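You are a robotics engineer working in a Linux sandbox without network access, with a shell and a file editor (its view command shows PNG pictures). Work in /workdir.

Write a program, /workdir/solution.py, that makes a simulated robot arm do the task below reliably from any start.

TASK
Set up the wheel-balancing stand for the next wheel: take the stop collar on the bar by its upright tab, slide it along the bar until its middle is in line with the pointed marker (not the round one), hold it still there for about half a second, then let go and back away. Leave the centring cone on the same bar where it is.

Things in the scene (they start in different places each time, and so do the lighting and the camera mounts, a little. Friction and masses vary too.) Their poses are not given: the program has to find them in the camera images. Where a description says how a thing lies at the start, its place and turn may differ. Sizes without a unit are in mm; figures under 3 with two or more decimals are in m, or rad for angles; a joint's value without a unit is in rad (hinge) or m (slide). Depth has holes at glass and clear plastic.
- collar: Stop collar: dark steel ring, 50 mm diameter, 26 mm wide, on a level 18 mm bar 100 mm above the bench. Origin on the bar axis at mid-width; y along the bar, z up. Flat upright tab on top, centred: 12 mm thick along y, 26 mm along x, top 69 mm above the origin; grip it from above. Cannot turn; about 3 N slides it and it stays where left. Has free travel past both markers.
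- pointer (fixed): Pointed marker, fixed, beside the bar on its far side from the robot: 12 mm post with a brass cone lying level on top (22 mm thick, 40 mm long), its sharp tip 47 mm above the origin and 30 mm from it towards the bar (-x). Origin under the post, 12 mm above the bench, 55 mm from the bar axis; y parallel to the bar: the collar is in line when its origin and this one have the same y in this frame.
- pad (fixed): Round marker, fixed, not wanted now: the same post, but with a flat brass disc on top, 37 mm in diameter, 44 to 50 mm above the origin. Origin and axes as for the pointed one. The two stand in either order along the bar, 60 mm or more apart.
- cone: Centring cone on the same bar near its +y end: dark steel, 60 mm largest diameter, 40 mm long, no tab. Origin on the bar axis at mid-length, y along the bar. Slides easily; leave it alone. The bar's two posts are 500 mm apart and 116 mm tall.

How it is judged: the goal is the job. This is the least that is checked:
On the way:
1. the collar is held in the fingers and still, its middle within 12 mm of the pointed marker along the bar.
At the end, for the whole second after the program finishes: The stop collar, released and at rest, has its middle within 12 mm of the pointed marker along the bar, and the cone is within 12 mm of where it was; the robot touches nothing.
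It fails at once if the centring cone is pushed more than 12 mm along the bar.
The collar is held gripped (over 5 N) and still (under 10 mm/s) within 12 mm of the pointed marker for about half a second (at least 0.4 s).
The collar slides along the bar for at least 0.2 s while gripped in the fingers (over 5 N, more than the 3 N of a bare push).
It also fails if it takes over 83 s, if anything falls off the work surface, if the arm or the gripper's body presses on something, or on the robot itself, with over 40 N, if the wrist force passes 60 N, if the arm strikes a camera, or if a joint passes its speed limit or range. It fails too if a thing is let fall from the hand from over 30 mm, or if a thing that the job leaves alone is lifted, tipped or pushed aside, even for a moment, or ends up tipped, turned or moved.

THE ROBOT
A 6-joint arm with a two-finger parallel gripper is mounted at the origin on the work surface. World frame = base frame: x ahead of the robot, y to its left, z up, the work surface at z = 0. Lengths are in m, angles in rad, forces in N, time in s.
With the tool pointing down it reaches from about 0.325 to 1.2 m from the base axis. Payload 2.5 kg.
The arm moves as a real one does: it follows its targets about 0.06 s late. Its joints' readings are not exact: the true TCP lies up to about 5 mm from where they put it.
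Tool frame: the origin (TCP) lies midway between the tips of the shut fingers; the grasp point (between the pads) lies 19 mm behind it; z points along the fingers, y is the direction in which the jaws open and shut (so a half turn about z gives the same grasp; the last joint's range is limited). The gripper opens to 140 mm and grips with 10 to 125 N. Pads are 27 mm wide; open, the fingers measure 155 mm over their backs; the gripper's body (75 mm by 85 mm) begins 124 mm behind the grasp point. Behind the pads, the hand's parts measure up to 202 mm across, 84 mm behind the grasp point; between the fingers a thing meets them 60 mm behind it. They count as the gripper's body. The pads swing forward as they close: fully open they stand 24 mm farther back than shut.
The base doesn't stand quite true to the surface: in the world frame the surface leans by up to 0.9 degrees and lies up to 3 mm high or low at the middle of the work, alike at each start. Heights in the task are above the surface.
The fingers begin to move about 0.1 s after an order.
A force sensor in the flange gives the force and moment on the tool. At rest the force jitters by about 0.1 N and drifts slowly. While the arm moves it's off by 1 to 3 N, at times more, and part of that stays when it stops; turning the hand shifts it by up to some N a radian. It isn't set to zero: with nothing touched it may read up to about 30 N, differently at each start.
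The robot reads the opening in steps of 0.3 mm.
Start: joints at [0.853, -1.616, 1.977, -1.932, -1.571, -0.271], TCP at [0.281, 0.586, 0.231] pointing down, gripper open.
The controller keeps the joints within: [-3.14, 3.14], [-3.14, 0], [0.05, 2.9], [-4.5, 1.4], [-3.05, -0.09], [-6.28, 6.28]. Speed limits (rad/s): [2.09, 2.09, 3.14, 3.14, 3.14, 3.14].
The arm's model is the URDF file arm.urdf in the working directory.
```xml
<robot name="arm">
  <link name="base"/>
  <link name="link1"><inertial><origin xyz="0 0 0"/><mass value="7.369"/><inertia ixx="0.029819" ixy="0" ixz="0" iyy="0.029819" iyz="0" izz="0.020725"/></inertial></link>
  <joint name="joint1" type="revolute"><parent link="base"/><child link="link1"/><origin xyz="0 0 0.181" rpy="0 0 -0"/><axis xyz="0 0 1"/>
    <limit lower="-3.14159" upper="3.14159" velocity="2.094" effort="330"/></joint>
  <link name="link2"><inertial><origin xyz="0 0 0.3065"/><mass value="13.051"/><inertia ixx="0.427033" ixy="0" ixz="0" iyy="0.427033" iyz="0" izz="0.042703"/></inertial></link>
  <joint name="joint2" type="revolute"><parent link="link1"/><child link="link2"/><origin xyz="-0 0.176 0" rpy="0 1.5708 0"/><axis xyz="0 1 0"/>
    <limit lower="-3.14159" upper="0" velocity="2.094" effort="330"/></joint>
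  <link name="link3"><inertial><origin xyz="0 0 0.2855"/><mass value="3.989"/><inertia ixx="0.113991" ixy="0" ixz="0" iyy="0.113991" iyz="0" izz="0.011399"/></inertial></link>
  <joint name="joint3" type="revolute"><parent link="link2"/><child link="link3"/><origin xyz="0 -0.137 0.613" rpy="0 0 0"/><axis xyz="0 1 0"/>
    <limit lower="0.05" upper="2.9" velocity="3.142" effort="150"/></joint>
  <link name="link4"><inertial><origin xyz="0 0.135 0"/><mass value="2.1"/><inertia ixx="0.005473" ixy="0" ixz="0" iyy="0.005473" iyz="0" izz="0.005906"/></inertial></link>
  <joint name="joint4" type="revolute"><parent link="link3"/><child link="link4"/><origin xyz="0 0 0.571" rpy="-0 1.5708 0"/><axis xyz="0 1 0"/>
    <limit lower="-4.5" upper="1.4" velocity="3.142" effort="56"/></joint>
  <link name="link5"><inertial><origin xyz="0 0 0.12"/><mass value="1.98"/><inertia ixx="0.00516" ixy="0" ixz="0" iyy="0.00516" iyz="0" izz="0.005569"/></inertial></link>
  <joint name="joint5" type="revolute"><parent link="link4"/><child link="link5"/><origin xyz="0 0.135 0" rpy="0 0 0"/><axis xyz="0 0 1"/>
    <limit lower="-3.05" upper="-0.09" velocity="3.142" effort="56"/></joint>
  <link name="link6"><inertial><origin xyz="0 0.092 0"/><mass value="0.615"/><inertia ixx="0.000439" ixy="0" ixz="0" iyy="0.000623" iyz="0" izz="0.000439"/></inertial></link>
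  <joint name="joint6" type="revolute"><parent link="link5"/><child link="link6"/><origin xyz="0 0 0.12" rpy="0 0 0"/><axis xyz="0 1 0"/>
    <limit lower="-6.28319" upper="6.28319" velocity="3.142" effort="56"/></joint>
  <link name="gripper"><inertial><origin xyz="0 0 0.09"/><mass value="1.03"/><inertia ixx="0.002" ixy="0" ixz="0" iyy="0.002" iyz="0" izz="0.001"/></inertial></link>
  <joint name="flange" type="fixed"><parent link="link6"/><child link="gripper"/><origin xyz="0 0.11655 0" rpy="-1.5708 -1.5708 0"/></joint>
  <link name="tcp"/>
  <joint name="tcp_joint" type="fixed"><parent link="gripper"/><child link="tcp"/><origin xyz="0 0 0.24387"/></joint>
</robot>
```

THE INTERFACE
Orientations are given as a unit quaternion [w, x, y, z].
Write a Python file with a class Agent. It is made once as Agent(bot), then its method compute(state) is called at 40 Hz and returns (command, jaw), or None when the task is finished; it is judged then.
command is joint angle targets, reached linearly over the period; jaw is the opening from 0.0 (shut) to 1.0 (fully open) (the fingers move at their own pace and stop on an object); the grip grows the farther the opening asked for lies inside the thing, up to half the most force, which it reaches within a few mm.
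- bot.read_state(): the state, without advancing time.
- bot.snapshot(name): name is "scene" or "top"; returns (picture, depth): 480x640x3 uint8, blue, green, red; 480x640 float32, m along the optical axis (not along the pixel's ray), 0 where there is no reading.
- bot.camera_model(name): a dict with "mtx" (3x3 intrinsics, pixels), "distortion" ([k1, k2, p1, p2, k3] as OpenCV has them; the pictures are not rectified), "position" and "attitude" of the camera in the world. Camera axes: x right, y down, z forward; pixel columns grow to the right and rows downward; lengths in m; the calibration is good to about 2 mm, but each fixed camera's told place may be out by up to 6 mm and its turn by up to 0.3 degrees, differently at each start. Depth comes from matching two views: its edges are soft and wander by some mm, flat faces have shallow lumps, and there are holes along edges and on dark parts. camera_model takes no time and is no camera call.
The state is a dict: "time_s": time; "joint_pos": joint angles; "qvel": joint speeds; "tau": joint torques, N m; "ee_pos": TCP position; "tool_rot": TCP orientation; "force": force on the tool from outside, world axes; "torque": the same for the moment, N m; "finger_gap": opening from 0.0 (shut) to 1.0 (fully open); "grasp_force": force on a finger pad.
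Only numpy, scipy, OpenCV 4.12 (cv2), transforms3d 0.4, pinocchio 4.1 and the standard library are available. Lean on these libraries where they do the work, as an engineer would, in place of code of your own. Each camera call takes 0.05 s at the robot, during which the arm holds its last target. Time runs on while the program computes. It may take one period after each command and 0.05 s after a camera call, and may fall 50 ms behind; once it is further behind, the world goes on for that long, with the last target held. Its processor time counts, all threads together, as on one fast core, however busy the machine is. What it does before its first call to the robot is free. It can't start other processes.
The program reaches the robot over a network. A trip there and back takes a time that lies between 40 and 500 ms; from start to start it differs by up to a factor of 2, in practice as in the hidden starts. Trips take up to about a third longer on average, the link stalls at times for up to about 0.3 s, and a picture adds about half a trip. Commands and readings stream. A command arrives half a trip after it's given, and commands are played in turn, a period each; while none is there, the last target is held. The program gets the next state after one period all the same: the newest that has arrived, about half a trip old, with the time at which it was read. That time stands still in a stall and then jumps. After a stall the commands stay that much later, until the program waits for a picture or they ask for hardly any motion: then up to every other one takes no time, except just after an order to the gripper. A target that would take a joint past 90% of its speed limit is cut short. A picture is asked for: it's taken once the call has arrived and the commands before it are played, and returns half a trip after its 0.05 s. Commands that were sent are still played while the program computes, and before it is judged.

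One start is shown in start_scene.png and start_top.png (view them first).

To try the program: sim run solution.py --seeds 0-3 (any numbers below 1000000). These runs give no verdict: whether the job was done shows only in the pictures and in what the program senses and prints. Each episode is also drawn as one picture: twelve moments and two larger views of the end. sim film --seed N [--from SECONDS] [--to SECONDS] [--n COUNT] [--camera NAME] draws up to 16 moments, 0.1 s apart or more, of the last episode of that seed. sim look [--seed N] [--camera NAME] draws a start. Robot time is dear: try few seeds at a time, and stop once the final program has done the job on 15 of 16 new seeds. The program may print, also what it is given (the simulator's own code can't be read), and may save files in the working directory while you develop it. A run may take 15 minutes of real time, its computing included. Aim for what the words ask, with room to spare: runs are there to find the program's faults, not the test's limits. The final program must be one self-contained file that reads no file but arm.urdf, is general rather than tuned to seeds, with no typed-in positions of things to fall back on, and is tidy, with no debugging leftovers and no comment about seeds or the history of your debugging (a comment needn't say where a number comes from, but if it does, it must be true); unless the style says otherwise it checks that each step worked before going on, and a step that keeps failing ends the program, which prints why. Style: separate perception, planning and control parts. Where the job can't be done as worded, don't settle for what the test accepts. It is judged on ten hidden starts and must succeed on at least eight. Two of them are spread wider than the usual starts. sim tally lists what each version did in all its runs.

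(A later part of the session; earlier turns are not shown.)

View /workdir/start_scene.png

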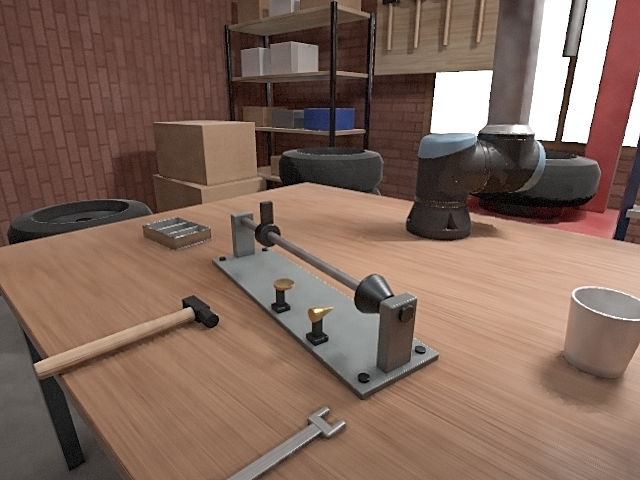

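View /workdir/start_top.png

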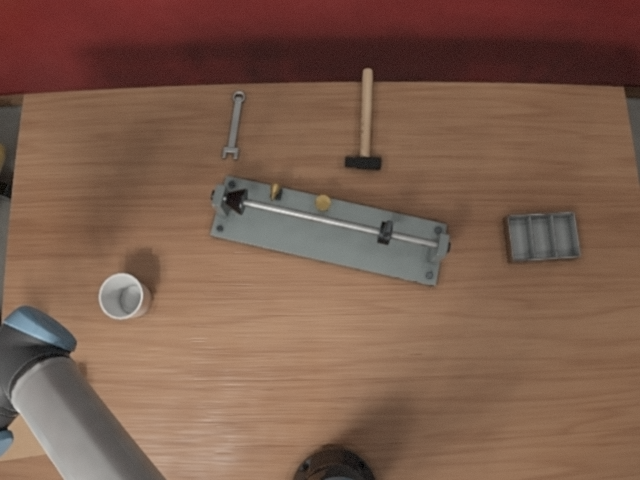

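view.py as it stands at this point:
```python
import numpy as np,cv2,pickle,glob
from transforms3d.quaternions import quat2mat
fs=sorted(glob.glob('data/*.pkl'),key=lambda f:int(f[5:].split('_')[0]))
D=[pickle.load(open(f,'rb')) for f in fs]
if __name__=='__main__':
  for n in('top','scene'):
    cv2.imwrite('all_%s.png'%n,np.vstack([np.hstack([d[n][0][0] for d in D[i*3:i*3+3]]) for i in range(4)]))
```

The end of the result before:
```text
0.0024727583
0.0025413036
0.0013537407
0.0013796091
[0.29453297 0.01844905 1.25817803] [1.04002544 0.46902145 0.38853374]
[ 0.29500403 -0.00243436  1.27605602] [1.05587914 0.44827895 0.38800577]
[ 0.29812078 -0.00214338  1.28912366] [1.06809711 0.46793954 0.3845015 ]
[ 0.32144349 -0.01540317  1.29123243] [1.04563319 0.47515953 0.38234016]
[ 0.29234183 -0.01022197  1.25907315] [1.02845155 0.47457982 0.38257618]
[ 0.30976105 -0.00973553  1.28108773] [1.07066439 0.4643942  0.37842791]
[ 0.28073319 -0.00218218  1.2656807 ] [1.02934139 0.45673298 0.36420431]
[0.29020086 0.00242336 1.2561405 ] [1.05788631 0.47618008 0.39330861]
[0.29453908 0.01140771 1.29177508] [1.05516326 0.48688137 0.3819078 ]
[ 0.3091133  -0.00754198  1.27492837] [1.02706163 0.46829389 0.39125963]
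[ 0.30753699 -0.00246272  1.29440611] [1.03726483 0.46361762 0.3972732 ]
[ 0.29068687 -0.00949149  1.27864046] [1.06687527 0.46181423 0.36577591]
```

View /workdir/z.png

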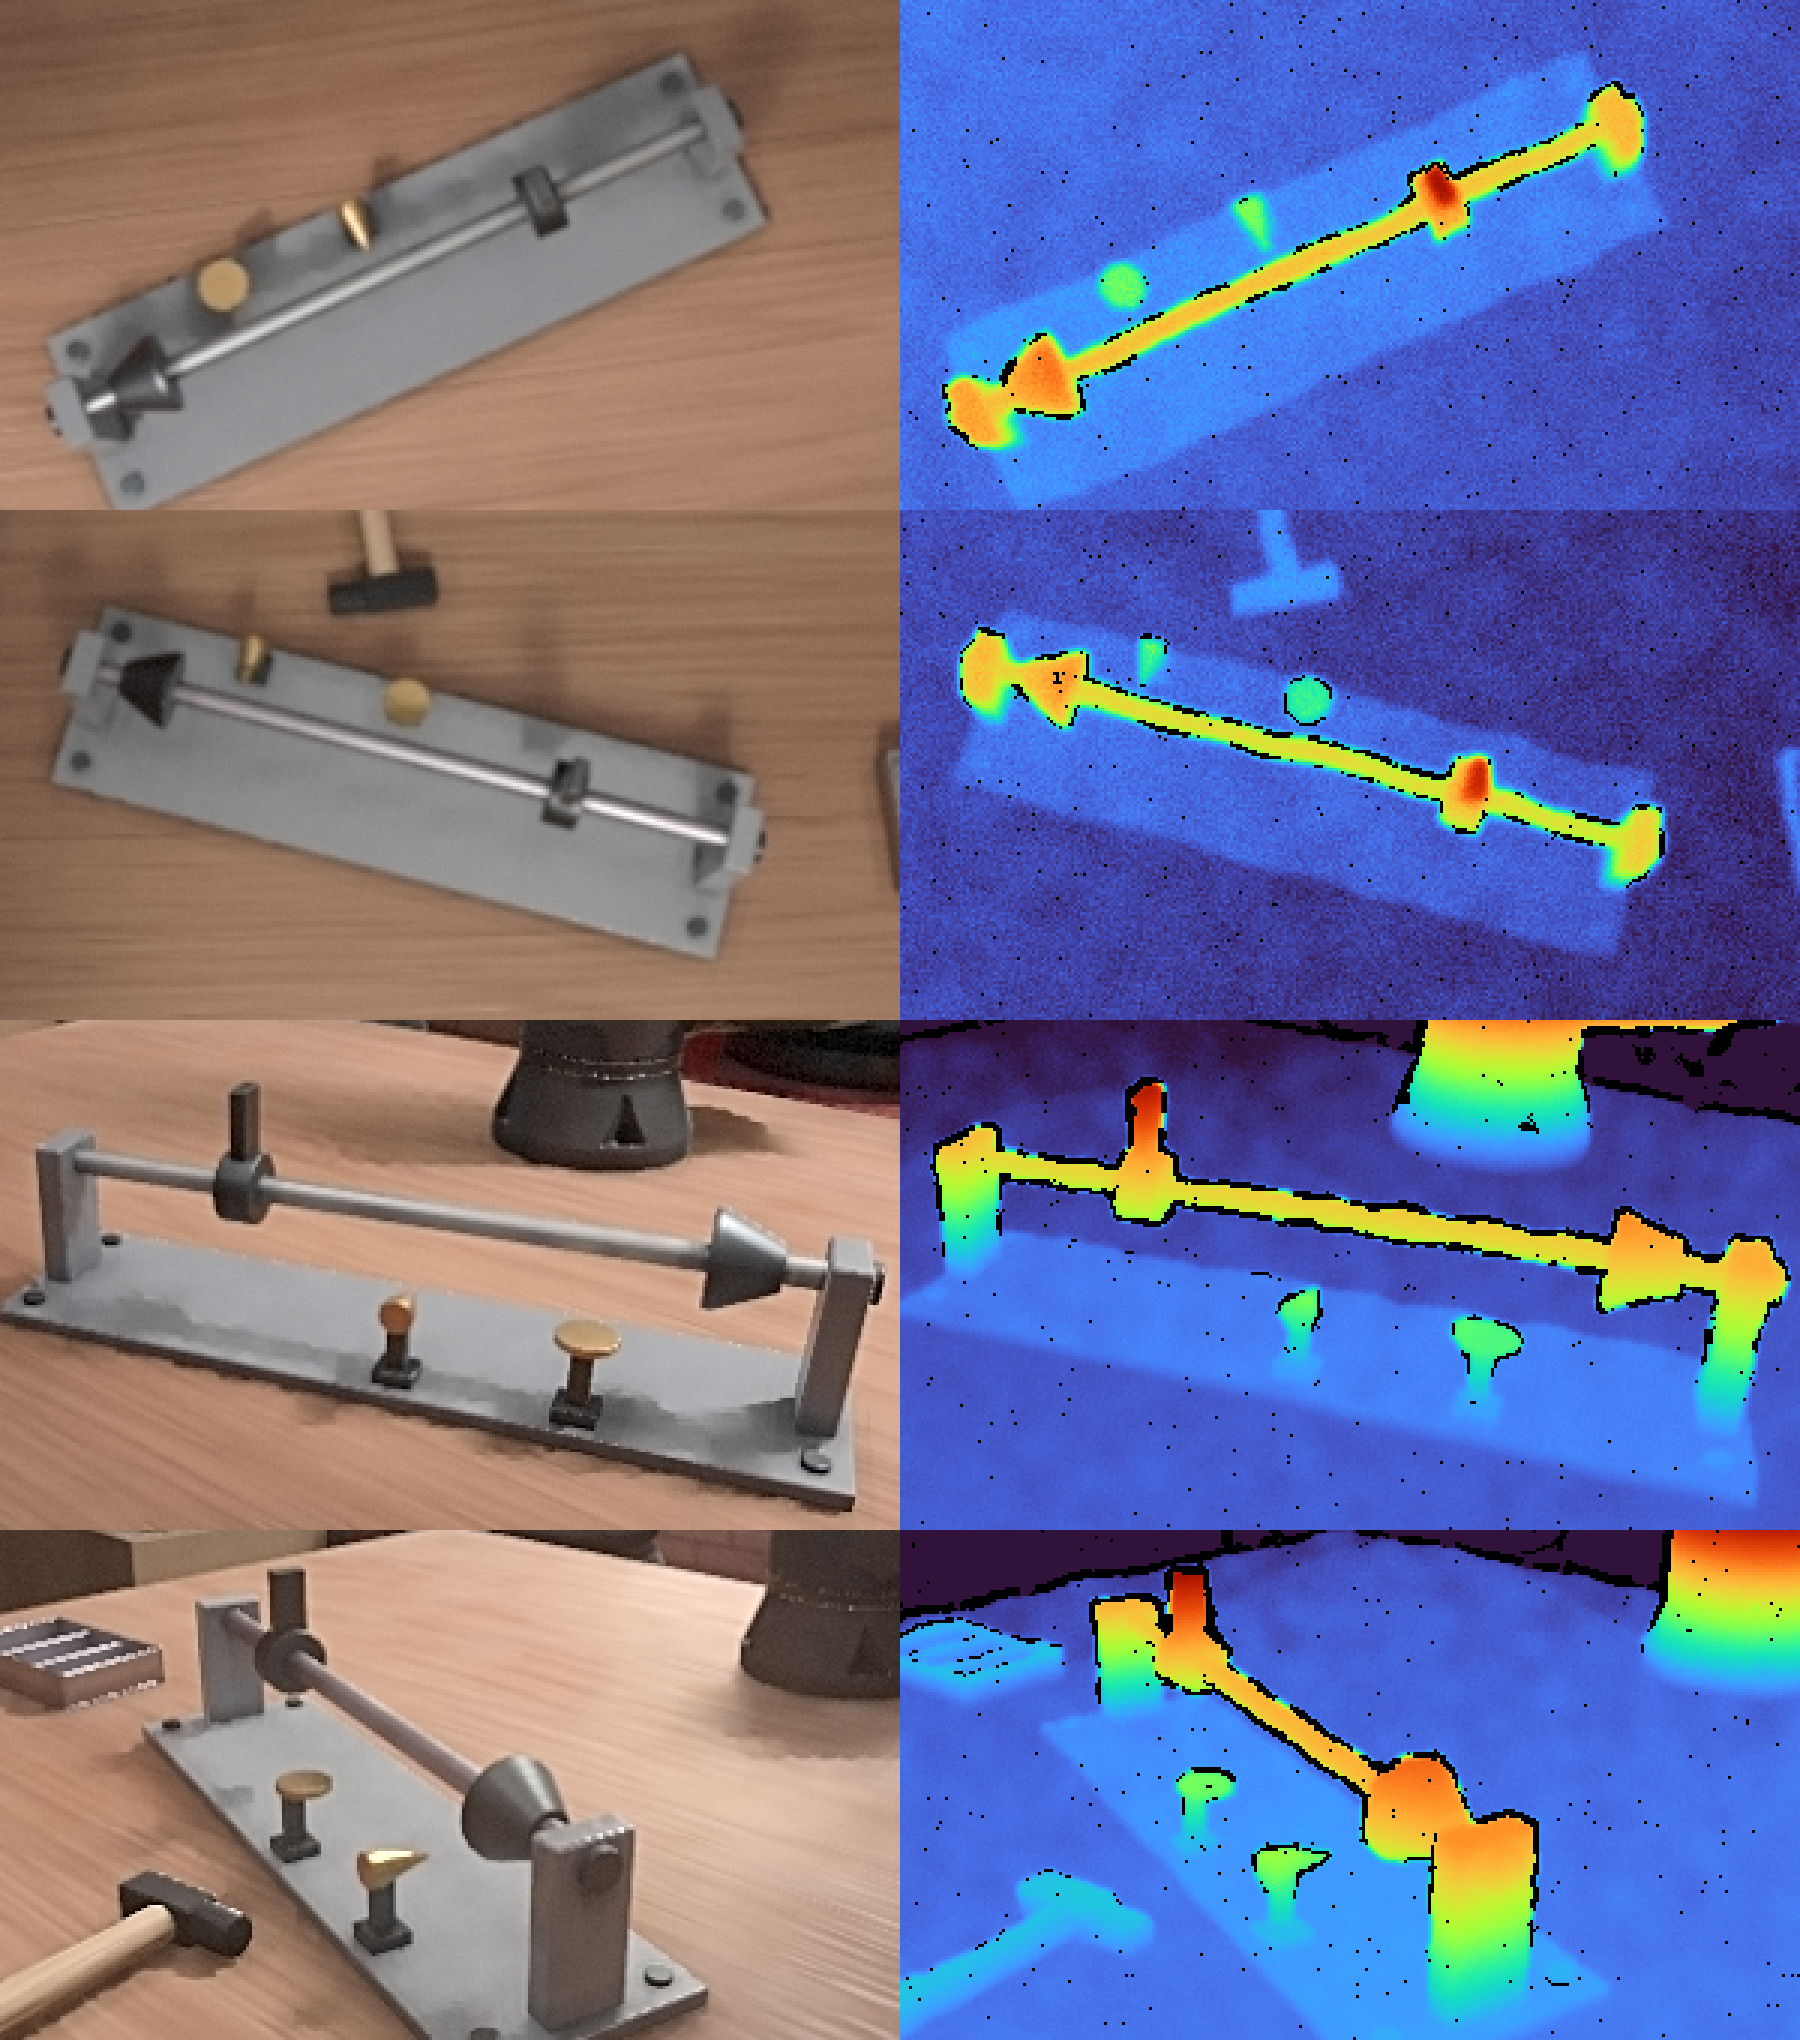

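```bash
cd /workdir; cat > p_head.py <<'E'
"""Slide the stop collar of a wheel-balancing stand into line with the pointed marker.

Perception fits the known shapes of the stand's parts to the depth of both cameras.
Planning turns places along the bar into tool poses and joint paths.
Control streams those paths and watches the wrist force and the grip.
Agent runs the steps of the job and checks each one before going on.
"""
import os
from dataclasses import dataclass

import cv2
import numpy as np
import pinocchio as pin
from scipy import ndimage
from scipy.optimize import least_squares
from transforms3d.quaternions import quat2mat

# The stand, in m. Heights are above the bench.
BAR_HEIGHT, BAR_RADIUS, BAR_LENGTH = 0.100, 0.009, 0.500
RING_RADIUS, RING_WIDTH = 0.025, 0.026
TAB_THICKNESS, TAB_WIDTH, TAB_TOP = 0.012, 0.026, 0.169
CONE_RADIUS, CONE_NOSE_RADIUS, CONE_LENGTH = 0.030, 0.013, 0.040
MARKER_OFFSET, MARKER_HEIGHT, MARKER_POST_RADIUS = 0.055, 0.059, 0.006
POINTER_RADIUS, POINTER_LENGTH, POINTER_REACH = 0.011, 0.040, 0.030
DISC_RADIUS, DISC_THICKNESS = 0.0185, 0.006


class StepFailed(Exception):
    """A step of the job did not work; the message says why."""


def unit(v):
    return v / np.linalg.norm(v)

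E
cat > p_perc.py <<'E'

# ---------------------------------------------------------------- perception
# Stand frame: origin on the bench under the bar, x towards the markers, y along
# the bar, z up. A part's "place" is its y in that frame.

def box_distance(*overhangs):
    """Signed distance to a box or cylinder, from the overhang along each of its axes."""
    d = np.stack(overhangs)
    return np.linalg.norm(np.maximum(d, 0), axis=0) + np.minimum(d.max(axis=0), 0)


def cone_distance(radial, axial, length, base_radius, nose_radius):
    """Approximate signed distance to a cone whose base lies at axial = 0."""
    slope = (nose_radius - base_radius) / length
    side = (radial - base_radius - slope * axial) / np.hypot(1, slope)
    return np.maximum(side, np.abs(axial - length / 2) - length / 2)


def from_bar_axis(p):
    return np.hypot(p[:, 0], p[:, 2] - BAR_HEIGHT)


def ring_shape(p, place):
    return box_distance(from_bar_axis(p) - RING_RADIUS, np.abs(p[:, 1] - place) - RING_WIDTH / 2)


def collar_shape(p, place):
    tab = box_distance(np.abs(p[:, 0]) - TAB_WIDTH / 2,
                       np.abs(p[:, 1] - place) - TAB_THICKNESS / 2,
                       np.abs(p[:, 2] - (TAB_TOP + BAR_HEIGHT) / 2) - (TAB_TOP - BAR_HEIGHT) / 2)
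    return np.minimum(ring_shape(p, place), tab)


def cone_shape(p, place):
    return cone_distance(from_bar_axis(p), p[:, 1] - place + CONE_LENGTH / 2,
                         CONE_LENGTH, CONE_RADIUS, CONE_NOSE_RADIUS)


def marker_post_shape(p, place):
    radial = np.hypot(p[:, 0] - MARKER_OFFSET, p[:, 1] - place)
    return box_distance(radial - MARKER_POST_RADIUS, p[:, 2] - MARKER_HEIGHT)


def pointer_shape(p, place):
    radial = np.hypot(p[:, 1] - place, p[:, 2] - MARKER_HEIGHT)
    axial = MARKER_OFFSET - POINTER_REACH + POINTER_LENGTH - p[:, 0]
    head = cone_distance(radial, axial, POINTER_LENGTH, POINTER_RADIUS, 0.0)
    return np.minimum(head, marker_post_shape(p, place))


def disc_shape(p, place):
    radial = np.hypot(p[:, 0] - MARKER_OFFSET, p[:, 1] - place)
    head = box_distance(radial - DISC_RADIUS, np.abs(p[:, 2] - MARKER_HEIGHT) - DISC_THICKNESS / 2)
    return np.minimum(head, marker_post_shape(p, place))


def take_cloud(bot, camera, frames):
    """World points from the mean of a few depth frames, without the smeared edges."""
    model = bot.camera_model(camera)
    stack = np.array([bot.snapshot(camera)[1] for _ in range(frames)])
    readings = (stack > 0).sum(axis=0)
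    depth = stack.sum(axis=0) / np.maximum(readings, 1)
    steady = np.where(stack > 0, np.abs(stack - depth), 0).max(axis=0) < 0.012
    rows, cols = np.nonzero((readings > 0) & steady & (depth < 1.7))
    pixels = np.column_stack([cols, rows]).astype(np.float32)[:, None]
    rays = cv2.undistortPoints(pixels, model["mtx"], model["distortion"])[:, 0]
    local = np.column_stack([rays, np.ones(len(rays))]) * depth[rows, cols, None]
    points = local @ quat2mat(model["attitude"]).T + model["position"]
    reach = np.hypot(points[:, 0], points[:, 1])
    return points[(reach > 0.2) & (reach < 1.2) & (points[:, 2] > -0.04) & (points[:, 2] < 0.22)]


def fit_bench(points):
    """Coefficients (a, b, c) of the bench plane z = a x + b y + c."""
    low = points[np.abs(points[:, 2]) < 0.04][::10]
    if len(low) < 500:
        raise StepFailed("the bench is not in view")
    design = np.column_stack([low[:, :2], np.ones(len(low))])
    keep = np.ones(len(low), bool)
    for band in (0.015, 0.008, 0.005, 0.005, 0.005):
        plane = np.linalg.lstsq(design[keep], low[keep, 2], rcond=None)[0]
        keep = np.abs(design @ plane - low[:, 2]) < band
    return plane


def make_frame(origin, along, up):
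    y = unit(along)
    x = unit(np.cross(y, up))
    return pin.SE3(np.column_stack([x, y, np.cross(x, y)]), np.asarray(origin, float))


def to_frame(frame, points):
    return (points - frame.translation) @ frame.rotation


def find_bar(points):
    """A first stand frame, from the longest straight run of points at the bar's height."""
    plane = fit_bench(points)
    height = points[:, 2] - points[:, :2] @ plane[:2] - plane[2]
    level = points[np.abs(height - BAR_HEIGHT - 0.003) < 0.015, :2]
    cells = np.unique(np.round(level / 0.004), axis=0) * 0.004
    if len(cells) < 100:
        raise StepFailed("nothing stands at the height of the bar")
    lines = cv2.HoughLinesPointSet(cells.astype(np.float32)[:, None], 1, 50,
                                   -1.5, 1.5, 0.012, 0, np.pi, np.radians(0.5))
    if lines is None:
        raise StepFailed("the bar was not found")
    _, rho, theta = lines[0, 0]
    across = np.array([np.cos(theta), np.sin(theta)])
    near = cells[np.abs(cells @ across - rho - 0.006) < 0.018]
    across *= np.sign(np.median(near @ across))
    along = np.array([-across[1], across[0]])
    places = np.sort(near @ along)
    run = max(np.split(places, np.nonzero(np.diff(places) > 0.04)[0] + 1), key=np.ptp)
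    if not 0.8 < np.ptp(run) / BAR_LENGTH < 1.3:
        raise StepFailed(f"the longest thing at bar height is {np.ptp(run):.2f} m long")
    middle = across * np.median(near @ across) + along * (run[0] + run[-1]) / 2
    return make_frame([*middle, middle @ plane[:2] + plane[2]],
                      np.array([*along, along @ plane[:2]]), np.array([*-plane[:2], 1.0]))


def refine_bar(points, frame):
    """Shift and turn the frame until the bar's points lie on a cylinder about its axis."""
    for reach in (0.022, 0.015):
        p = to_frame(frame, points)
        p = p[(from_bar_axis(p) < reach) & (np.abs(p[:, 1]) < 0.35 * BAR_LENGTH)]

        def residual(v):
            x, z = p[:, 0] - v[0] - v[1] * p[:, 1], p[:, 2] - v[2] - BAR_HEIGHT
            return np.hypot(x, z) - BAR_RADIUS

        x, turn, z = least_squares(residual, np.zeros(3), loss="cauchy", f_scale=0.002).x
        frame = frame * pin.SE3(pin.rpy.rpyToMatrix(0, 0, -turn), np.array([x, 0, z]))
    return frame


def match_shape(shape, p, low, high, what):
    """The place between low and high at which most points lie on the shape."""
    places = np.arange(low, high, 0.001)
    p = p[(p[:, 1] > low - 0.03) & (p[:, 1] < high + 0.03)]
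    support = np.array([np.exp(-(shape(p, y) / 0.004) ** 2).sum() for y in places])
    if support.max() < 12:
        raise StepFailed(f"{what} was not found")
    return places[support.argmax()]


def points_on_bar(p):
    """Points of things that ride on the bar, without the bar itself."""
    return p[(from_bar_axis(p) > BAR_RADIUS + 0.005) & (np.abs(p[:, 0]) < 0.035)
             & (p[:, 2] > BAR_HEIGHT - 0.03) & (np.abs(p[:, 1]) < BAR_LENGTH / 2 - 0.012)]


def find_collar(p):
    p = points_on_bar(p)
    tab = p[(p[:, 2] > TAB_TOP - 0.028) & (p[:, 2] < TAB_TOP + 0.012)]
    if len(tab) < 8:
        raise StepFailed("the collar's tab was not found")
    guess = np.median(tab[:, 1])
    return match_shape(collar_shape, p, guess - 0.02, guess + 0.02, "the collar")


def find_cone(p, collar):
    p = points_on_bar(p)
    p = p[p[:, 1] > collar + RING_WIDTH / 2 + 0.005]
    return match_shape(cone_shape, p, BAR_LENGTH / 4, BAR_LENGTH / 2, "the centring cone")


def find_markers(p):
    """Places of the pointed and the round marker, and how clearly they are told apart (0 to 1)."""
    p = p[(np.abs(p[:, 0] - MARKER_OFFSET) < 0.032) & (np.abs(p[:, 2] - MARKER_HEIGHT) < 0.016)
          & (np.abs(p[:, 1]) < BAR_LENGTH / 2 - 0.035)]
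    counts, edges = np.histogram(p[:, 1], np.arange(-BAR_LENGTH / 2, BAR_LENGTH / 2, 0.002))
    density = ndimage.gaussian_filter1d(counts.astype(float), 4)
    heads = []
    for _ in range(2):
        peak = edges[density.argmax()]
        density[np.abs(edges[:-1] - peak) < 0.045] = 0
        head = p[np.abs(p[:, 1] - peak) < 0.028]
        fits = [(shape, match_shape(shape, head, peak - 0.015, peak + 0.015, "a marker"))
                for shape in (pointer_shape, disc_shape)]
        heads.append([(y, np.mean(np.minimum(shape(head, y) ** 2, 0.01 ** 2))) for shape, y in fits])
    orders = [(heads[0][0], heads[1][1]), (heads[1][0], heads[0][1])]
    misfits = [pointer[1] + disc[1] for pointer, disc in orders]
    pointer, disc = orders[np.argmin(misfits)]
    return pointer[0], disc[0], 1 - min(misfits) / max(misfits)


@dataclass
class View:
    """The stand as one camera sees it."""
    frame: pin.SE3
    collar: float
    cone: float
    pointer: float
    disc: float
    clarity: float


def analyse(points):
    frame = refine_bar(points, find_bar(points))
    p = to_frame(frame, points)
    collar = find_collar(p)
    return View(frame, collar, find_cone(p, collar), *find_markers(p))

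E
cat > t1.py <<'E'
from view import *
import time
exec(open('p_head.py').read()+open('p_perc.py').read())
class B:
    def __init__(s,d): s.d=d;s.i=0
    def camera_model(s,n): return s.d[n+'_m']
    def snapshot(s,n): s.i+=1; return s.d[n][s.i%3]
np.set_printoptions(precision=1,suppress=True,linewidth=200)
tiles=[]
for d in D:
    V=[]
    for n in('top','scene'):
        t=time.time();P=take_cloud(B(d),n,3);v=analyse(P);V.append(v);f=v.frame
        print(n[:3],'ptr',1e3*f.act(np.array([0,v.pointer,.1])),'yaw %.2f pitch %.2f'%(np.degrees(np.arctan2(-f.rotation[0,1],f.rotation[1,1])),np.degrees(f.rotation[2,1])),'rel',1e3*(np.array([v.collar,v.cone,v.disc])-v.pointer),'clar %.2f'%v.clarity,'bench',1e3*fit_bench(P),'barz %.1f'%(1e3*(f.translation[2]-fit_bench(P)@[*f.translation[:2],1])),'t %.2f'%(time.time()-t))
        im=cv2.resize(d[n][0][0],None,fx=3,fy=3,interpolation=cv2.INTER_CUBIC);m=d[n+'_m']
        a=np.linspace(0,6.28,30);pts=[]
        for s in(-.013,.013): pts+=[[.025*np.cos(k),v.collar+s,.1+.025*np.sin(k)] for k in a]
        pts+=[[x,v.collar+y,.169] for x in(-.013,.013) for y in(-.006,.006)]
        pts+=[[.055+.0185*np.cos(k),v.disc+.0185*np.sin(k),.062] for k in a]
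        pts+=[[.065,v.pointer+.011*np.cos(k),.059+.011*np.sin(k)] for k in a]+[[x,v.pointer,.059] for x in np.linspace(.025,.065,8)]
        pts+=[[.03*np.cos(k),v.cone-.02,.1+.03*np.sin(k)] for k in a]+[[0,y,.1] for y in np.linspace(-.25,.25,40)]
        W=np.array(pts)@f.rotation.T+f.translation;C=(W-m['position'])@quat2mat(m['attitude'])
        uv=cv2.projectPoints(C,np.zeros(3),np.zeros(3),m['mtx'],m['distortion'])[0][:,0]*3+1
        for u in uv: cv2.circle(im,(int(round(u[0])),int(round(u[1]))),1,(0,255,0),-1)
        c=((uv.max(0)+uv.min(0))/2).astype(int);tiles.append(cv2.getRectSubPix(im,(900,420),(int(c[0]),int(c[1]))))
cv2.imwrite('z.png',np.vstack([np.hstack(tiles[2*i:2*i+2]) for i in(0,1,4,5,10)]))
E
python3 t1.py
```

View /workdir/z.png

```text
top ptr [465.5 120.7 100.8] yaw 18.13 pitch 0.72 rel [-126.6  186.   107. ] clar 0.51 bench [ 9.3 16.2 -4.3] barz -1.1 t 0.12
sce ptr [470.  114.5  98.6] yaw 18.01 pitch 0.54 rel [-126.5  186.   106. ] clar 0.61 bench [11.3 13.6 -8.5] barz 0.3 t 0.09
top ptr [611.3 168.5 105.8] yaw -19.17 pitch 0.74 rel [-290.9   93.   -91. ] clar 0.42 bench [ 7.1 11.1  1.7] barz -2.2 t 0.10
sce ptr [610.6 169.3 109.1] yaw -19.19 pitch 0.99 rel [-293.1   93.   -90. ] clar 0.49 bench [ 7.9 15.5  1.2] barz 0.4 t 0.08
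top ptr [468.   63.2  98.5] yaw -9.13 pitch 0.73 rel [-158.8  187.    85. ] clar 0.47 bench [ 8.6 11.5 -3.6] barz -2.6 t 0.09
sce ptr [469.7  59.7 105.6] yaw -8.61 pitch 0.62 rel [-157.9  190.    85. ] clar 0.41 bench [7.1 9.8 1.1] barz 0.5 t 0.08
top ptr [573.1  71.2 106.6] yaw 3.79 pitch 0.51 rel [-127.4  188.   116. ] clar 0.47 bench [7.  9.4 3.1] barz -1.2 t 0.11
sce ptr [571.7  76.4 101.5] yaw 3.40 pitch 0.50 rel [-128.9  189.   117. ] clar 0.54 bench [ 9.4  9.2 -4.9] barz 0.3 t 0.08
top ptr [601.4  74.  106.6] yaw -16.31 pitch 0.86 rel [-180.9  178.    84. ] clar 0.40 bench [ 9.8 12.8  1.2] barz -1.5 t 0.10
sce ptr [594.6  77.7 102.9] yaw -16.20 pitch 0.96 rel [-179.3  179.    83. ] clar 0.48 bench [ 7.6 15.3 -2.7] barz -0.1 t 0.08
top ptr [626.6  66.2  92.2] yaw -17.29 pitch 0.78 rel [-257.3   64.  -124. ] clar 0.41 bench [  7.2  12.  -11.3] barz -1.8 t 0.09
sce ptr [629.2  65.  108.3] yaw -16.76 pitch 0.70 rel [-257.6   65.  -125. ] clar 0.47 bench [ 6.5 10.8  3.2] barz 0.3 t 0.07
top ptr [483.1 118.3  99.2] yaw -11.21 pitch 0.78 rel [-273.2   66.  -102. ] clar 0.49 bench [13.5 11.2 -7. ] barz -1.6 t 0.09
sce ptr [476.2 125.3 105.4] yaw -11.44 pitch 0.78 rel [-275.1   63.  -105. ] clar 0.54 bench [ 7.1 12.4 -0.1] barz 0.5 t 0.07
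top ptr [526.4 -23.7  99.7] yaw -4.87 pitch 0.55 rel [-101.8  170.   105. ] clar 0.50 bench [11.2  8.7 -4.2] barz -1.7 t 0.10
sce ptr [525.5 -26.7 103.1] yaw -5.00 pitch 0.78 rel [-99. 171. 107.] clar 0.43 bench [10.9 12.8 -2.7] barz 0.4 t 0.07
top ptr [444.7 130.3 104.8] yaw 11.85 pitch 0.54 rel [-242.5   99.   -85. ] clar 0.54 bench [ 9.6 11.6  0.8] barz -1.7 t 0.10
sce ptr [445.1 133.3 101.3] yaw 11.35 pitch 0.34 rel [-242.5   99.   -86. ] clar 0.48 bench [12.2  8.5 -5.4] barz 0.2 t 0.08
top ptr [601.2  58.6 103. ] yaw 11.09 pitch 0.47 rel [-258.9   95.   -61. ] clar 0.42 bench [10.1 10.4 -1.7] barz -2.0 t 0.09
sce ptr [591.3  55.3 102.5] yaw 11.08 pitch 0.75 rel [-261.2   96.   -64. ] clar 0.51 bench [10.3 15.4 -5. ] barz 0.6 t 0.08
top ptr [507.3  93.9 102.8] yaw -18.94 pitch 0.64 rel [-257.5   66.  -111. ] clar 0.54 bench [6.6 9.5 0.9] barz -2.3 t 0.10
sce ptr [512.9  94.9 105.3] yaw -19.00 pitch 0.63 rel [-255.9   66.  -110. ] clar 0.43 bench [7.6 9.  0.5] barz 0.1 t 0.08
top ptr [562.1 155.4 100.3] yaw -14.07 pitch 0.98 rel [-249.1   93.  -115. ] clar 0.53 bench [ 6.1 16.2 -3.9] barz -1.8 t 0.09
sce ptr [561.2 156.9 103.7] yaw -14.30 pitch 0.95 rel [-251.8   92.  -112. ] clar 0.48 bench [11.2 14.3 -5.7] barz 0.9 t 0.07
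```

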